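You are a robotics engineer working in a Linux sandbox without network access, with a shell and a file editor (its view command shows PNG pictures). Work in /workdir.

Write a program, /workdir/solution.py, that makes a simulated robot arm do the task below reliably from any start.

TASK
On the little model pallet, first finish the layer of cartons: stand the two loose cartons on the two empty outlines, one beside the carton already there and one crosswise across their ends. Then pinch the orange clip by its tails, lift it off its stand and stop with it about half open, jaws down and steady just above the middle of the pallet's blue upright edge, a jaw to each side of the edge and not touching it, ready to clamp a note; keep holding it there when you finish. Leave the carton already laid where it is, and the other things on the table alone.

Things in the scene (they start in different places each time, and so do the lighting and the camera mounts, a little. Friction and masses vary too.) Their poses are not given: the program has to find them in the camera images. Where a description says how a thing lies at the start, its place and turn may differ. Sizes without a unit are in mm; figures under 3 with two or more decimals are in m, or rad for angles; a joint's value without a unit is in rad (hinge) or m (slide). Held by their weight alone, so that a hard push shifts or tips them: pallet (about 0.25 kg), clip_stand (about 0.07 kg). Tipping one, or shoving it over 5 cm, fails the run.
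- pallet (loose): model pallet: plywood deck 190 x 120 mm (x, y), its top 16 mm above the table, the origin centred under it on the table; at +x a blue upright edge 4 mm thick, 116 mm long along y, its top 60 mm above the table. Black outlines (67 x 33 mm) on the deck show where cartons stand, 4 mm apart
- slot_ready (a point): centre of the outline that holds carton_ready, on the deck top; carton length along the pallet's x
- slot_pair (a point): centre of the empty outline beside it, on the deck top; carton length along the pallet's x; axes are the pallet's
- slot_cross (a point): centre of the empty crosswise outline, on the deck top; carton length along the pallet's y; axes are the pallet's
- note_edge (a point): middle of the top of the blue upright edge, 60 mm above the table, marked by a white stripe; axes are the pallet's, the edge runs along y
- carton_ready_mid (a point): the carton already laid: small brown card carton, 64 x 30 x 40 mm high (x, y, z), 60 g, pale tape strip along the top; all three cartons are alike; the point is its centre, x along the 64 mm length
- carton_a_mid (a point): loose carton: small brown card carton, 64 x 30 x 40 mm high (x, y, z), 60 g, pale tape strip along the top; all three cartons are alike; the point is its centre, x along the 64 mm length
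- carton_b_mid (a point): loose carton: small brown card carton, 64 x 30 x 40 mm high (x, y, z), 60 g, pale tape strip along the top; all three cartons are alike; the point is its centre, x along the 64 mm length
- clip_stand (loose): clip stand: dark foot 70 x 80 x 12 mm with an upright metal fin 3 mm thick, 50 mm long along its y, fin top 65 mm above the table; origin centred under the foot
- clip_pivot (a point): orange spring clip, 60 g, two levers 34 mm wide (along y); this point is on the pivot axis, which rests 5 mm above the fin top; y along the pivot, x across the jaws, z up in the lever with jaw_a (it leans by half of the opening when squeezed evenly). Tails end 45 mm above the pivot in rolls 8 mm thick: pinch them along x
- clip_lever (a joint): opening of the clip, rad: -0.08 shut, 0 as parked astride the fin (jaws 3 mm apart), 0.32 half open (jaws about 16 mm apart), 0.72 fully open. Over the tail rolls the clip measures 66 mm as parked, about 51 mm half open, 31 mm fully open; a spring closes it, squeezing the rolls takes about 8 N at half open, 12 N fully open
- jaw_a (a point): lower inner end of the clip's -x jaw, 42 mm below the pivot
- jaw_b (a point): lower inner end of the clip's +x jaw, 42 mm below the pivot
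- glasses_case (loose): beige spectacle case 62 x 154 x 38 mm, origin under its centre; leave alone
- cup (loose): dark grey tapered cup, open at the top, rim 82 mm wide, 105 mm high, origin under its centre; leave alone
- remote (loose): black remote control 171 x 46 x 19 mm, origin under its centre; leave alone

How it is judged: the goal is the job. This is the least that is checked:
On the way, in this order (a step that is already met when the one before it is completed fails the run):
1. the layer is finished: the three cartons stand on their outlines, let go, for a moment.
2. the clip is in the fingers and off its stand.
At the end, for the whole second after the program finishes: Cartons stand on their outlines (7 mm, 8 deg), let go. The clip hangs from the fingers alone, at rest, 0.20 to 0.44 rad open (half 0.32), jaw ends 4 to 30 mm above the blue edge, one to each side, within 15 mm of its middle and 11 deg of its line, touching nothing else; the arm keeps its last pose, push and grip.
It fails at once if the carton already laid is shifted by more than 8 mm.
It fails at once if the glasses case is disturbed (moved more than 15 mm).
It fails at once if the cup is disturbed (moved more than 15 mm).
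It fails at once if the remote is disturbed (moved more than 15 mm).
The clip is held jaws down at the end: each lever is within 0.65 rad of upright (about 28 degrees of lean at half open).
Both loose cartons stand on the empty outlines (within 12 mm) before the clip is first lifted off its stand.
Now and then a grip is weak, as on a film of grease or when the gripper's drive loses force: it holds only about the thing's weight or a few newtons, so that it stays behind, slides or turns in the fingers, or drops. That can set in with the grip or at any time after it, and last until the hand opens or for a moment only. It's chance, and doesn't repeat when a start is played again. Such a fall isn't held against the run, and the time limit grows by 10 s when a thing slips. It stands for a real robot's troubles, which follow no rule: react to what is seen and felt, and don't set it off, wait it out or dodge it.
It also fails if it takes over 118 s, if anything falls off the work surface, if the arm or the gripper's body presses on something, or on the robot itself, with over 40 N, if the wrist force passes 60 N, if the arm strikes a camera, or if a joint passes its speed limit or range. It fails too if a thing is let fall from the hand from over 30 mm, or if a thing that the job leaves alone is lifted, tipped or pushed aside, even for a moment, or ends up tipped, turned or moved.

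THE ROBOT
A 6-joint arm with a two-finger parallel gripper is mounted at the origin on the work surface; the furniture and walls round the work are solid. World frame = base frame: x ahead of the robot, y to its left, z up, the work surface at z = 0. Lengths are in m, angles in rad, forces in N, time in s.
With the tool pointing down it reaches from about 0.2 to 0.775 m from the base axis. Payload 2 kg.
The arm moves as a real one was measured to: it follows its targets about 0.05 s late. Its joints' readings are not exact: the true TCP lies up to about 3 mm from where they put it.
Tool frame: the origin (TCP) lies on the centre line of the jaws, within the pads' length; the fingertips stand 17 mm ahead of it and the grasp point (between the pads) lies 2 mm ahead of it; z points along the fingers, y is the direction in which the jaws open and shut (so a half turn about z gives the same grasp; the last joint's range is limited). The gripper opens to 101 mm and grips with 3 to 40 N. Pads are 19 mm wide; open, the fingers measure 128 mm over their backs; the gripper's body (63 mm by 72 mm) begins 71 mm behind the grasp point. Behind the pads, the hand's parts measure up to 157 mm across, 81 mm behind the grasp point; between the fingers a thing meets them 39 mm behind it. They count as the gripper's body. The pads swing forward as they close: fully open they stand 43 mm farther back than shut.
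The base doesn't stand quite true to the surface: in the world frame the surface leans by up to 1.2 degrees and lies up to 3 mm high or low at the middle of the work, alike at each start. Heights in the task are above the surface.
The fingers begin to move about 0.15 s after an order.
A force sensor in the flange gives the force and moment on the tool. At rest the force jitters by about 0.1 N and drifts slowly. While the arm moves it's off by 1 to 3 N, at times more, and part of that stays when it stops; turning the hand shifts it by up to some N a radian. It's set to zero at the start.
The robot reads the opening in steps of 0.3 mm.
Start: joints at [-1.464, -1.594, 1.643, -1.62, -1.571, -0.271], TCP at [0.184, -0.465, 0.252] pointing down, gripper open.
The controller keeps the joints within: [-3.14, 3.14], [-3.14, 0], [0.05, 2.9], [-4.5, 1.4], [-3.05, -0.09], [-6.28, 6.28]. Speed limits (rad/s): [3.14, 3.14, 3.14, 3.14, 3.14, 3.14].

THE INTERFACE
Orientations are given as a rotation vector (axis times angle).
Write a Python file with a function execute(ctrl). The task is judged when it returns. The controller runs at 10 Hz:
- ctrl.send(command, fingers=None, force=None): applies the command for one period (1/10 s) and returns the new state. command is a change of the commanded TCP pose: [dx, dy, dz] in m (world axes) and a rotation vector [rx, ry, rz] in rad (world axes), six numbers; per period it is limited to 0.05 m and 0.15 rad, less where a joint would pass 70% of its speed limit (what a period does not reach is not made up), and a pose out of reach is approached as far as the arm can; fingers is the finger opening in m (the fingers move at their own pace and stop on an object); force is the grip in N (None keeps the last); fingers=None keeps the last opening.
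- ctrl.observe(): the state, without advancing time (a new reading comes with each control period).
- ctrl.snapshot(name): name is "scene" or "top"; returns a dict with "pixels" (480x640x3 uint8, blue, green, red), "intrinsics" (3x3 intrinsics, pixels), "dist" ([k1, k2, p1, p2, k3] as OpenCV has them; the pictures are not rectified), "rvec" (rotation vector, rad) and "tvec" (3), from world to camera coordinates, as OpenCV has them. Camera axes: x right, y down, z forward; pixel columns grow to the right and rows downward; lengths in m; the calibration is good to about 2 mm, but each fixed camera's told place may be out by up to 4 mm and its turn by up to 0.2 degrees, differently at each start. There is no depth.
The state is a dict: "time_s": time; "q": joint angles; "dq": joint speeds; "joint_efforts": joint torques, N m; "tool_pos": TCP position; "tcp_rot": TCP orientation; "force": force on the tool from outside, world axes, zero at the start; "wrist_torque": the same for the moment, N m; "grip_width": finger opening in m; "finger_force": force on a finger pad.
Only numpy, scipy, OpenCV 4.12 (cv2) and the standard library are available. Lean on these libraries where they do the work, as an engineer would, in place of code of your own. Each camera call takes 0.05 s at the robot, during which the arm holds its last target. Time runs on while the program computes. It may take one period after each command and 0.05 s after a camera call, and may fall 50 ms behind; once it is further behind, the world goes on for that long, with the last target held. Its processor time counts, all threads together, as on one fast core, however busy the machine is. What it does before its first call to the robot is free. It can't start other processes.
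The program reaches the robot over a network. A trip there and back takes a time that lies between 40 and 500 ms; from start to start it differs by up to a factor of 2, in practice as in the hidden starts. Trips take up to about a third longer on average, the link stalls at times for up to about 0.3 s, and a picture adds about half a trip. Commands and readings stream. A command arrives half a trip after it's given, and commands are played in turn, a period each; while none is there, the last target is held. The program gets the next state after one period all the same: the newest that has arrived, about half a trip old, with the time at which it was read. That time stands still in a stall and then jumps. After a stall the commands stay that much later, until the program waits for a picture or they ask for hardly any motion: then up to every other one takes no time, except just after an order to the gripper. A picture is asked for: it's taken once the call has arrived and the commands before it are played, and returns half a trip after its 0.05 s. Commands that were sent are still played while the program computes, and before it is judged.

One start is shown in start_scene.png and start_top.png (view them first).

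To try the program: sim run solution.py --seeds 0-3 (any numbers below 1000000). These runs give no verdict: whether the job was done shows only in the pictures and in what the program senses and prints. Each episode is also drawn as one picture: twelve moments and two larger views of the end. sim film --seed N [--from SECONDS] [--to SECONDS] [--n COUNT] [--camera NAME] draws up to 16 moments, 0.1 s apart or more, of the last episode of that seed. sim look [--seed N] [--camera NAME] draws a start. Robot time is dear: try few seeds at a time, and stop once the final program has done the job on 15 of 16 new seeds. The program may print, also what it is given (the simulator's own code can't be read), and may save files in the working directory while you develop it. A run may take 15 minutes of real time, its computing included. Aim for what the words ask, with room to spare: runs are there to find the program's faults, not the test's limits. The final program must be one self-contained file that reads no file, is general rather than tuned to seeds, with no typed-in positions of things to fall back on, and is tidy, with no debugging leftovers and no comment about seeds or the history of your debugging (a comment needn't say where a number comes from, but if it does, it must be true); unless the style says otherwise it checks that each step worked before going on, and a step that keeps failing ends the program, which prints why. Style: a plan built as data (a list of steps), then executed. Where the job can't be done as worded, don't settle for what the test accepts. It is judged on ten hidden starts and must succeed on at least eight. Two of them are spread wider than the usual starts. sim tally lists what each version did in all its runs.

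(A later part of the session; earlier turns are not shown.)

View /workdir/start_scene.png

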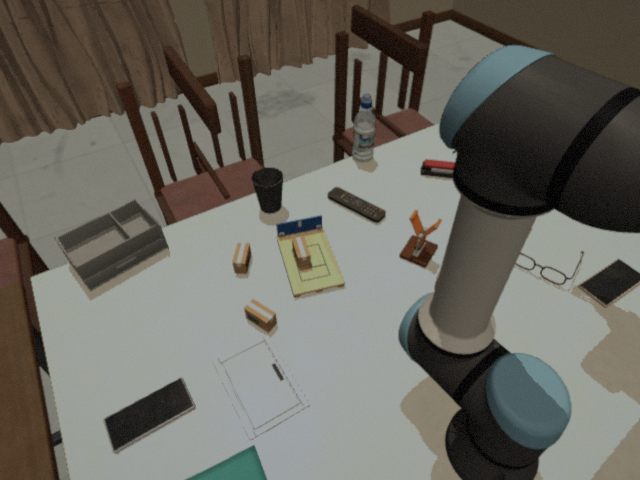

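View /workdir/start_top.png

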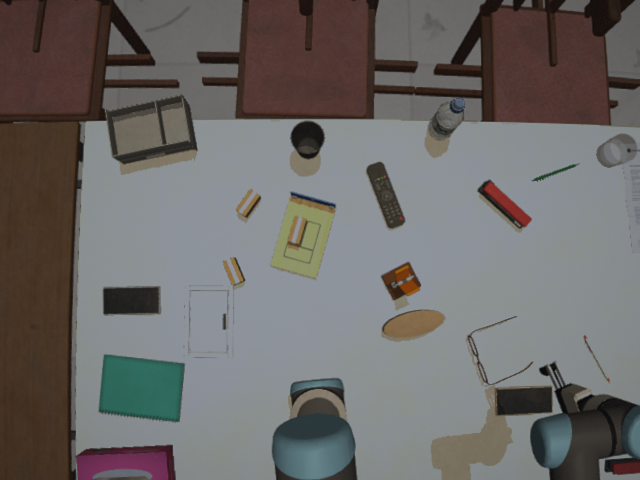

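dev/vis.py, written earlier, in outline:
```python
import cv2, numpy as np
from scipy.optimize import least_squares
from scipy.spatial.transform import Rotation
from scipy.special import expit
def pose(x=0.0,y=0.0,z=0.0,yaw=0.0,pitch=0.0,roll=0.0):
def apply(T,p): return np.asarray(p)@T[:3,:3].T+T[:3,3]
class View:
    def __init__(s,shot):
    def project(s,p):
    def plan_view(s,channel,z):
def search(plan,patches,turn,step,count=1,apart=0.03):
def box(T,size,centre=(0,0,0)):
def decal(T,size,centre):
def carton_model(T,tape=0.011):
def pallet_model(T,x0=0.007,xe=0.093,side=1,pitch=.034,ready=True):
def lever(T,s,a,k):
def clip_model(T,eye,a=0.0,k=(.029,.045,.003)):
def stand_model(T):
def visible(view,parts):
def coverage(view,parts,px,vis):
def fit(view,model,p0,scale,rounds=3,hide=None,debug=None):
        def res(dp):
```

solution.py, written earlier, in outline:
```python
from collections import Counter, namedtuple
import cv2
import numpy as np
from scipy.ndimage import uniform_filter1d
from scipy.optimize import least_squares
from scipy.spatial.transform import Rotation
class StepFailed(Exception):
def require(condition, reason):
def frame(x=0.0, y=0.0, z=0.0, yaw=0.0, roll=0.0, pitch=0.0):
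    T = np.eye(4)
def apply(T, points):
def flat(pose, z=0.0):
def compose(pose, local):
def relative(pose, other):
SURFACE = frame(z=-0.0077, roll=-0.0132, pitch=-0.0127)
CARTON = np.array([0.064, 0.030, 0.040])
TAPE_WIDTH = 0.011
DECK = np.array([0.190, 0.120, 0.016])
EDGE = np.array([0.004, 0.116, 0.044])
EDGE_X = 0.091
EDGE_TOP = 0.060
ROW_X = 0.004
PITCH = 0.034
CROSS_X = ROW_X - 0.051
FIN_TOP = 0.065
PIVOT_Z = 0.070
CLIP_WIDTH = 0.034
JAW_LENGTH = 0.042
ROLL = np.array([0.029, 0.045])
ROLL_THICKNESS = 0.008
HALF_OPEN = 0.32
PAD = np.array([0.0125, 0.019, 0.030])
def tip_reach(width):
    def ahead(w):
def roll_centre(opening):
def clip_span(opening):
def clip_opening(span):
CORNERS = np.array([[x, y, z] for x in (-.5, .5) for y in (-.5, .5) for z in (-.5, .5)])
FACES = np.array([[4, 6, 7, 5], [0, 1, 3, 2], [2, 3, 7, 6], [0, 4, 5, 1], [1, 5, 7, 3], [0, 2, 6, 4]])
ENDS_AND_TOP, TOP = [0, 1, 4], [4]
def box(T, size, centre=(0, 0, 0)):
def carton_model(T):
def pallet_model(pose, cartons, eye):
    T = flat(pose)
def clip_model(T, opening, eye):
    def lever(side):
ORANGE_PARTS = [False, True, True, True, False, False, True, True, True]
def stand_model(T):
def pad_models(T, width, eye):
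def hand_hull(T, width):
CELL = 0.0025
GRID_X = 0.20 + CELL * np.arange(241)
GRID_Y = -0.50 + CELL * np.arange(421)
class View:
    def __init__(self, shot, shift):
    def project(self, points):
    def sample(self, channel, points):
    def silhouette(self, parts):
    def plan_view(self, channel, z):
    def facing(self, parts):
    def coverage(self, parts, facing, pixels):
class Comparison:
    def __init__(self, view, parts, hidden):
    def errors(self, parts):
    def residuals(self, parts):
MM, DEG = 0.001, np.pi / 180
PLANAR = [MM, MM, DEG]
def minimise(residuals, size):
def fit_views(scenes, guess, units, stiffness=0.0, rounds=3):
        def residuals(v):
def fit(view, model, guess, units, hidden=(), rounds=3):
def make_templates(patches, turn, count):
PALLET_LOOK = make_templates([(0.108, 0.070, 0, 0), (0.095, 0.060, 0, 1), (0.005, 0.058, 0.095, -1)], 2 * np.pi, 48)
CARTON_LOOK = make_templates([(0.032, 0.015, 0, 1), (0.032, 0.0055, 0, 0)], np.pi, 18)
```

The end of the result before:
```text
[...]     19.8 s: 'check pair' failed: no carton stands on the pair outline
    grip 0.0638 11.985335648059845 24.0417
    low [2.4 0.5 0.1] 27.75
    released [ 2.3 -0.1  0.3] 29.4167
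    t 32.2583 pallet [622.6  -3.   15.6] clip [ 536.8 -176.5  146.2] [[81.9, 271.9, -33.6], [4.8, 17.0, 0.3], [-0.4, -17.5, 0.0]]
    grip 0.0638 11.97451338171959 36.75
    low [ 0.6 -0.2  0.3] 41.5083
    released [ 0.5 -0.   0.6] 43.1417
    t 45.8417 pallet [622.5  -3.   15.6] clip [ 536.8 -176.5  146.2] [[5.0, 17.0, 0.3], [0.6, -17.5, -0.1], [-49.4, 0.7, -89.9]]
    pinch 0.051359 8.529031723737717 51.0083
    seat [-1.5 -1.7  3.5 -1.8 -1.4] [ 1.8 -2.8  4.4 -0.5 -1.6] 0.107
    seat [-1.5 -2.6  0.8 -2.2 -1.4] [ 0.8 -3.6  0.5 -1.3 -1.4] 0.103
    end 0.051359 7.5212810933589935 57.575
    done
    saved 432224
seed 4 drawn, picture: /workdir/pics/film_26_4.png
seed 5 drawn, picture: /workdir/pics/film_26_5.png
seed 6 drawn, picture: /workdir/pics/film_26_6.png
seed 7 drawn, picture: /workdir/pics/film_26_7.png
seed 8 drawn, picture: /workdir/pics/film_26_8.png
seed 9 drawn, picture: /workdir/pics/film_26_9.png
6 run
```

```bash
cd /workdir; cat > dev/common.py <<'E'
import os;os.environ['OPENBLAS_NUM_THREADS']='1'
import pickle,time,sys
sys.path.insert(0,'.');sys.path.insert(0,'dev')
from solution import *
import solution
from vis import show
np.set_printoptions(precision=2,suppress=True,linewidth=200)
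class C:
    def __init__(s,st): s.st=st
    def observe(s): return s.st
def hand(s): return frame(*Arm(C(s)).target),s['grip_width']
def load(seed): return pickle.load(open(f'data/r{seed}.pkl','rb'))
dbg=[]
def draw(v,parts,hid,r=24):
    c=Comparison(v,parts,hid);e=c.errors(parts);px=c.pixels[:,:2].astype(int)
    syn=v.image*0.5;syn[px[:,1],px[:,0]]=c.seen-e
    x,y=px.mean(0).astype(int);w=np.s_[y-r:y+r,x-r:x+r];dbg.append((v.image[w],syn[w]))
E
cat > dev/t7.py <<'E'
from common import *
for seed in range(2,10):
    log,pics=load(seed)
    n,p,s=pics[2];v=View(p,np.zeros(2));T,w=hand(s);v.shift=finger_shift(v,T,w);draw(v,pad_models(T,w,v.eye),hand_hull(T,w));print(seed,T[:3,3],v.shift)
show(dbg,'pics/a.png',per=4,S=400)
log,pics=load(4)
for c,f,fo,s in log:
    if 24.4<s['time_s']<31: print(round(s['time_s'],2),f,round(s['grip_width'],4),round(s['finger_force'],1),round(s['tool_pos'][2],4),s['force'])
E
python3 dev/t7.py; sim film --seed 4 --from 25 --to 31 --n 16
```

View /workdir/pics/a.png

```text
fingers [ 1. -3.] [-0.  0.] 0.87
2 [0.42 0.04 0.15] [ 0.29 -2.73]
fingers [ 2. -2.] [0. 0.] 0.87
3 [ 0.42 -0.04  0.15] [ 2.36 -1.52]
fingers [1. 0.] [-0.  0.] 0.88
4 [0.42 0.06 0.15] [0.19 0.28]
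fingers [ 1. -3.] [-0.  0.] 0.9
5 [0.51 0.21 0.15] [ 0.72 -1.72]
fingers [ 1. -2.] [0. 0.] 0.89
6 [0.54 0.18 0.15] [ 1.17 -1.69]
fingers [ 1. -3.] [-0.  0.] 0.88
7 [0.45 0.03 0.15] [ 0.77 -1.99]
fingers [ 1. -2.] [0. 0.] 0.86
8 [0.48 0.06 0.15] [ 1.22 -1.03]
fingers [ 0. -5.] [-0.  0.] 0.87
9 [0.42 0.18 0.15] [-0.11 -4.13]
24.5 None 0.0801 0.0 0.0122 [-0.22  2.63  0.5 ]
24.6 None 0.0801 0.0 0.0122 [-0.31  2.54  0.38]
24.7 None 0.0718 0.0 0.0122 [-0.06  2.72  0.34]
24.82 None 0.0638 12.2 0.0123 [0.02 2.65 1.62]
24.93 None 0.0638 12.2 0.0123 [-0.49  2.75  1.17]
25.03 None 0.0638 12.2 0.0123 [-0.39  2.85  1.31]
25.07 None 0.0638 12.2 0.0123 [-0.46  2.71  0.96]
25.17 None 0.0638 12.2 0.0123 [-0.6   2.48  1.44]
25.31 None 0.0638 12.2 0.0123 [-0.42  2.58  1.37]
25.43 None 0.0638 12.0 0.0124 [-0.18  2.33 -0.75]
25.52 None 0.0638 12.0 0.0136 [-0.19  1.91 -1.26]
25.62 None 0.0638 12.0 0.0176 [ 0.14  2.2  -2.31]
25.71 None 0.0638 12.0 0.0239 [ 0.51  2.47 -1.78]
25.81 None 0.0638 12.0 0.0341 [-0.11  2.39 -1.11]
25.88 None 0.0638 12.0 0.0429 [ 0.2   1.87 -1.24]
25.98 None 0.0638 12.0 0.0545 [-0.28  2.6  -0.34]
26.09 None 0.0638 12.0 0.0637 [ 0.14  1.92 -1.11]
26.19 None 0.0638 12.0 0.071 [ 0.32  2.32 -1.26]
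26.29 None 0.0638 12.0 0.0748 [-0.04  2.44 -1.42]
26.43 None 0.0638 12.0 0.0762 [-0.02  2.86 -1.38]
26.52 None 0.0638 12.0 0.0762 [-0.64  2.57 -1.01]
26.62 None 0.0638 12.0 0.0762 [ 0.01  3.77 -0.18]
26.72 None 0.0638 12.0 0.0763 [0.95 2.77 0.  ]
26.83 None 0.0638 12.0 0.0765 [ 0.79  3.46 -0.51]
26.93 None 0.0638 12.0 0.0767 [-0.28  3.44 -0.18]
27.02 None 0.0638 12.0 0.077 [ 0.07  3.15 -0.44]
27.12 None 0.0638 7.0 0.0772 [-0.66  1.54 -1.22]
27.21 None 0.0638 15.9 0.0774 [ 1.3   4.82 -0.27]
27.33 None 0.0638 15.9 0.0776 [ 1.78  4.09 -1.55]
27.43 None 0.0638 15.9 0.0778 [ 0.65 -0.86 -1.64]
27.53 None 0.0638 15.9 0.078 [ 1.18  6.15 -0.  ]
27.63 None 0.0638 15.9 0.0781 [ 0.31  2.53 -0.77]
27.73 None 0.0638 15.9 0.0783 [ 1.16  3.92 -0.15]
27.78 None 0.0638 15.9 0.0784 [1.59 3.64 0.4 ]
27.88 None 0.0638 15.9 0.0786 [1.72 4.52 0.42]
28.0 None 0.0638 15.9 0.0789 [ 0.53  3.57 -0.61]
28.1 None 0.0638 15.9 0.0791 [ 2.05  4.08 -0.36]
28.17 None 0.0638 15.9 0.0792 [ 1.66  4.51 -1.4 ]
28.28 None 0.0638 15.9 0.0794 [ 1.69  3.07 -0.37]
28.38 None 0.0638 15.9 0.0795 [ 2.11  3.73 -0.5 ]
28.48 None 0.0638 15.9 0.0795 [ 2.23  4.07 -0.63]
28.57 None 0.0638 15.9 0.0789 [ 1.63  3.91 -0.47]
28.68 None 0.0638 15.9 0.0769 [ 2.18  3.58 -0.21]
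28.81 None 0.0638 15.9 0.0706 [ 2.3   4.02 -0.04]
28.93 None 0.0638 15.9 0.0617 [1.92 4.51 0.33]
29.03 None 0.0638 15.9 0.0544 [ 2.18  4.12 -0.12]
29.12 None 0.0638 15.9 0.0487 [ 2.12  4.26 -1.11]
29.23 None 0.0638 15.9 0.044 [ 1.82  3.38 -0.79]
29.32 None 0.0638 15.9 0.0405 [ 1.74  3.06 -0.55]
29.42 None 0.0638 15.9 0.0378 [ 2.23  3.83 -0.56]
29.52 None 0.0638 15.9 0.0354 [ 2.03  2.89 -1.  ]
29.61 None 0.0638 16.0 0.034 [1.87 3.9  0.33]
29.71 None 0.0638 14.6 0.0337 [-2.83  4.55 14.72]
29.82 0.076 0.0638 14.2 0.0337 [-3.27  4.67 15.34]
29.92 None 0.0638 14.1 0.0337 [-2.94  4.39 14.41]
30.02 None 0.0638 14.1 0.0337 [-3.12  4.67 14.64]
30.12 None 0.0638 14.1 0.0337 [-3.19  4.3  14.57]
30.23 None 0.0638 14.1 0.0337 [-3.16  4.43 14.52]
30.32 None 0.0638 14.1 0.0337 [-3.21  4.27 14.27]
30.43 None 0.0708 0.0 0.0332 [ 2.23  3.67 -0.3 ]
30.53 None 0.0759 0.0 0.033 [ 2.23  3.78 -0.14]
30.63 None 0.0759 0.0 0.033 [2.04 4.   0.11]
30.7 None 0.0759 0.0 0.033 [1.97 4.04 0.04]
30.8 None 0.0759 0.0 0.033 [ 2.08  3.98 -0.11]
30.89 None 0.0759 0.0 0.033 [ 2.01  4.05 -0.19]
30.99 None 0.0759 0.0 0.033 [ 2.1   3.96 -0.04]
picture: /workdir/pics/part_1_4.png
```

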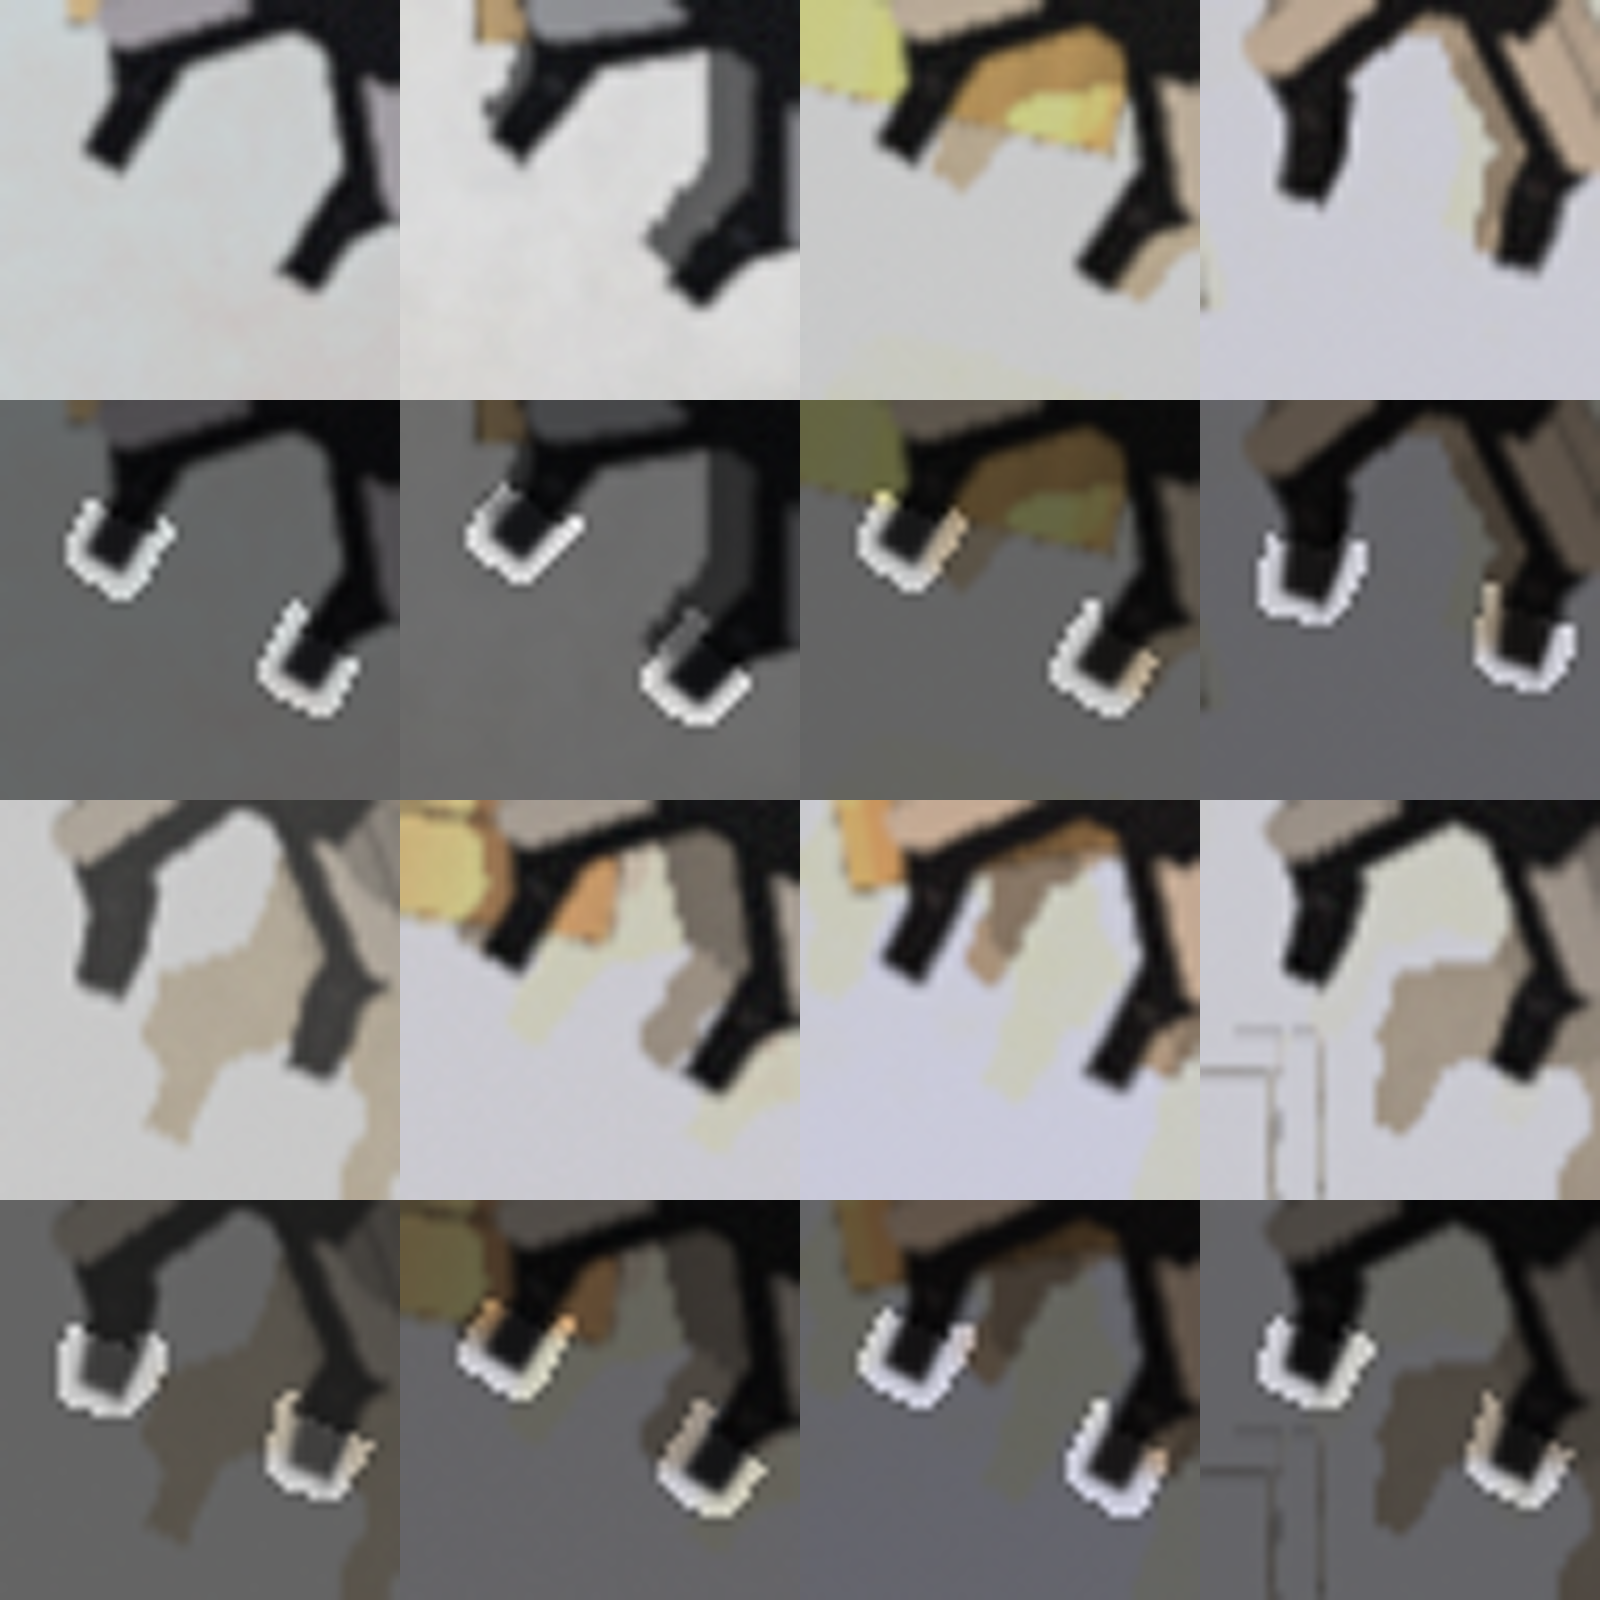

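```bash
cd /workdir; cat > dev/t8.py <<'E'
from common import *
import io,contextlib
E={2:(-1.0,1.1),3:(-1.8,.6),4:(-1.6,0),5:(-3.3,.6),6:(-1.5,-.4),7:(-1.8,.5),8:(-1.9,1.5),9:(-4.5,.7)}
for seed,e in E.items():
    log,pics=load(seed)
    with contextlib.redirect_stdout(io.StringIO()):
        sh={n:finger_shift(View(p,np.zeros(2)),*hand(s)) for n,p,s in pics[2:4]}
        j=Job(C(pics[0][2]));j.shifts=sh;j.first_views={'top':View(pics[0][1],sh['top'])};j.locate()
    true=compose(j.pallet,[-e[0]*MM,-e[1]*MM,0])
    laid=[compose(true,relative(j.pallet,c.pose)) for c in j.cartons if c.base>0]
    v=View(pics[1][1],sh['scene']);ac=v.extrinsics[:2,:3]
    o=fit(v,lambda q:[p+q@ac for p in pallet_model(true,laid,v.eye)],[0,0],[MM,MM],rounds=6)
    T,w=hand(pics[2][2]);d=T[:2,2]/np.linalg.norm(T[:2,2]);ew=true[:2]-j.pallet[:2]
    print(seed,'scene offset mm',o*1e3,'top err along finger/across',ew@d*1e3,ew@[-d[1],d[0]]*1e3,'dist',np.linalg.norm(T[:2,3]-true[:2]).round(2),j.pallet[:2]-T[:2,3])
    f=np.array([s['finger_force'] for *_,s in log]);t=np.array([s['time_s'] for *_,s in log])
    print('    force jumps',[(round(t[i+1],1),round(f[i],1),round(f[i+1],1)) for i in np.nonzero((abs(np.diff(f))>1.5)&(f[1:]>.5)&(f[:-1]>.5))[0]])
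E
python3 dev/t8.py
```

```text
2 scene offset mm [-0.5   0.39] top err along finger/across 1.4746784846841077 -0.18794511648301293 dist 0.15 [0.15 0.  ]
    force jumps []
3 scene offset mm [ 0.3  -0.29] top err along finger/across 1.7286040808730676 0.7822582256447574 dist 0.14 [ 0.14 -0.02]
    force jumps [(np.float64(46.4), np.float64(4.4), np.float64(6.8))]
4 scene offset mm [-0.98  1.18] top err along finger/across 1.510266318581283 0.5282950377950989 dist 0.11 [0.11 0.01]
    force jumps [(np.float64(10.8), np.float64(13.4), np.float64(11.8)), (np.float64(27.1), np.float64(12.0), np.float64(7.0)), (np.float64(27.2), np.float64(7.0), np.float64(15.9)), (np.float64(37.2), np.float64(10.5), np.float64(13.2)), (np.float64(50.2), np.float64(4.9), np.float64(7.9)), (np.float64(50.6), np.float64(9.3), np.float64(6.1))]
5 scene offset mm [0.35 1.47] top err along finger/across 3.2398414291399606 0.8680020242076699 dist 0.22 [ 0.1 -0.2]
    force jumps [(np.float64(37.7), np.float64(5.2), np.float64(7.4)), (np.float64(37.9), np.float64(6.5), np.float64(8.9)), (np.float64(38.4), np.float64(9.0), np.float64(10.5)), (np.float64(38.6), np.float64(10.5), np.float64(8.4))]
6 scene offset mm [1.03 1.45] top err along finger/across 1.334064508755185 0.7938966472279246 dist 0.21 [ 0.06 -0.2 ]
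    force jumps []
7 scene offset mm [0.51 0.13] top err along finger/across 1.8522328551766014 0.24337923125124997 dist 0.13 [0.12 0.05]
    force jumps [(np.float64(37.3), np.float64(7.9), np.float64(5.7)), (np.float64(37.6), np.float64(6.1), np.float64(8.9)), (np.float64(37.8), np.float64(9.3), np.float64(11.4)), (np.float64(38.0), np.float64(10.2), np.float64(8.6))]
8 scene offset mm [0.53 0.77] top err along finger/across 2.4206778422424446 -0.01785452537926152 dist 0.14 [0.14 0.01]
    force jumps [(np.float64(36.6), np.float64(5.8), np.float64(7.7))]
9 scene offset mm [1.16 2.26] top err along finger/across 3.915412763407157 2.3258424048392645 dist 0.28 [ 0.2  -0.18]
    force jumps [(np.float64(50.3), np.float64(9.5), np.float64(6.0)), (np.float64(50.8), np.float64(7.3), np.float64(9.6)), (np.float64(50.9), np.float64(9.6), np.float64(11.7)), (np.float64(51.0), np.float64(11.7), np.float64(8.5))]
```

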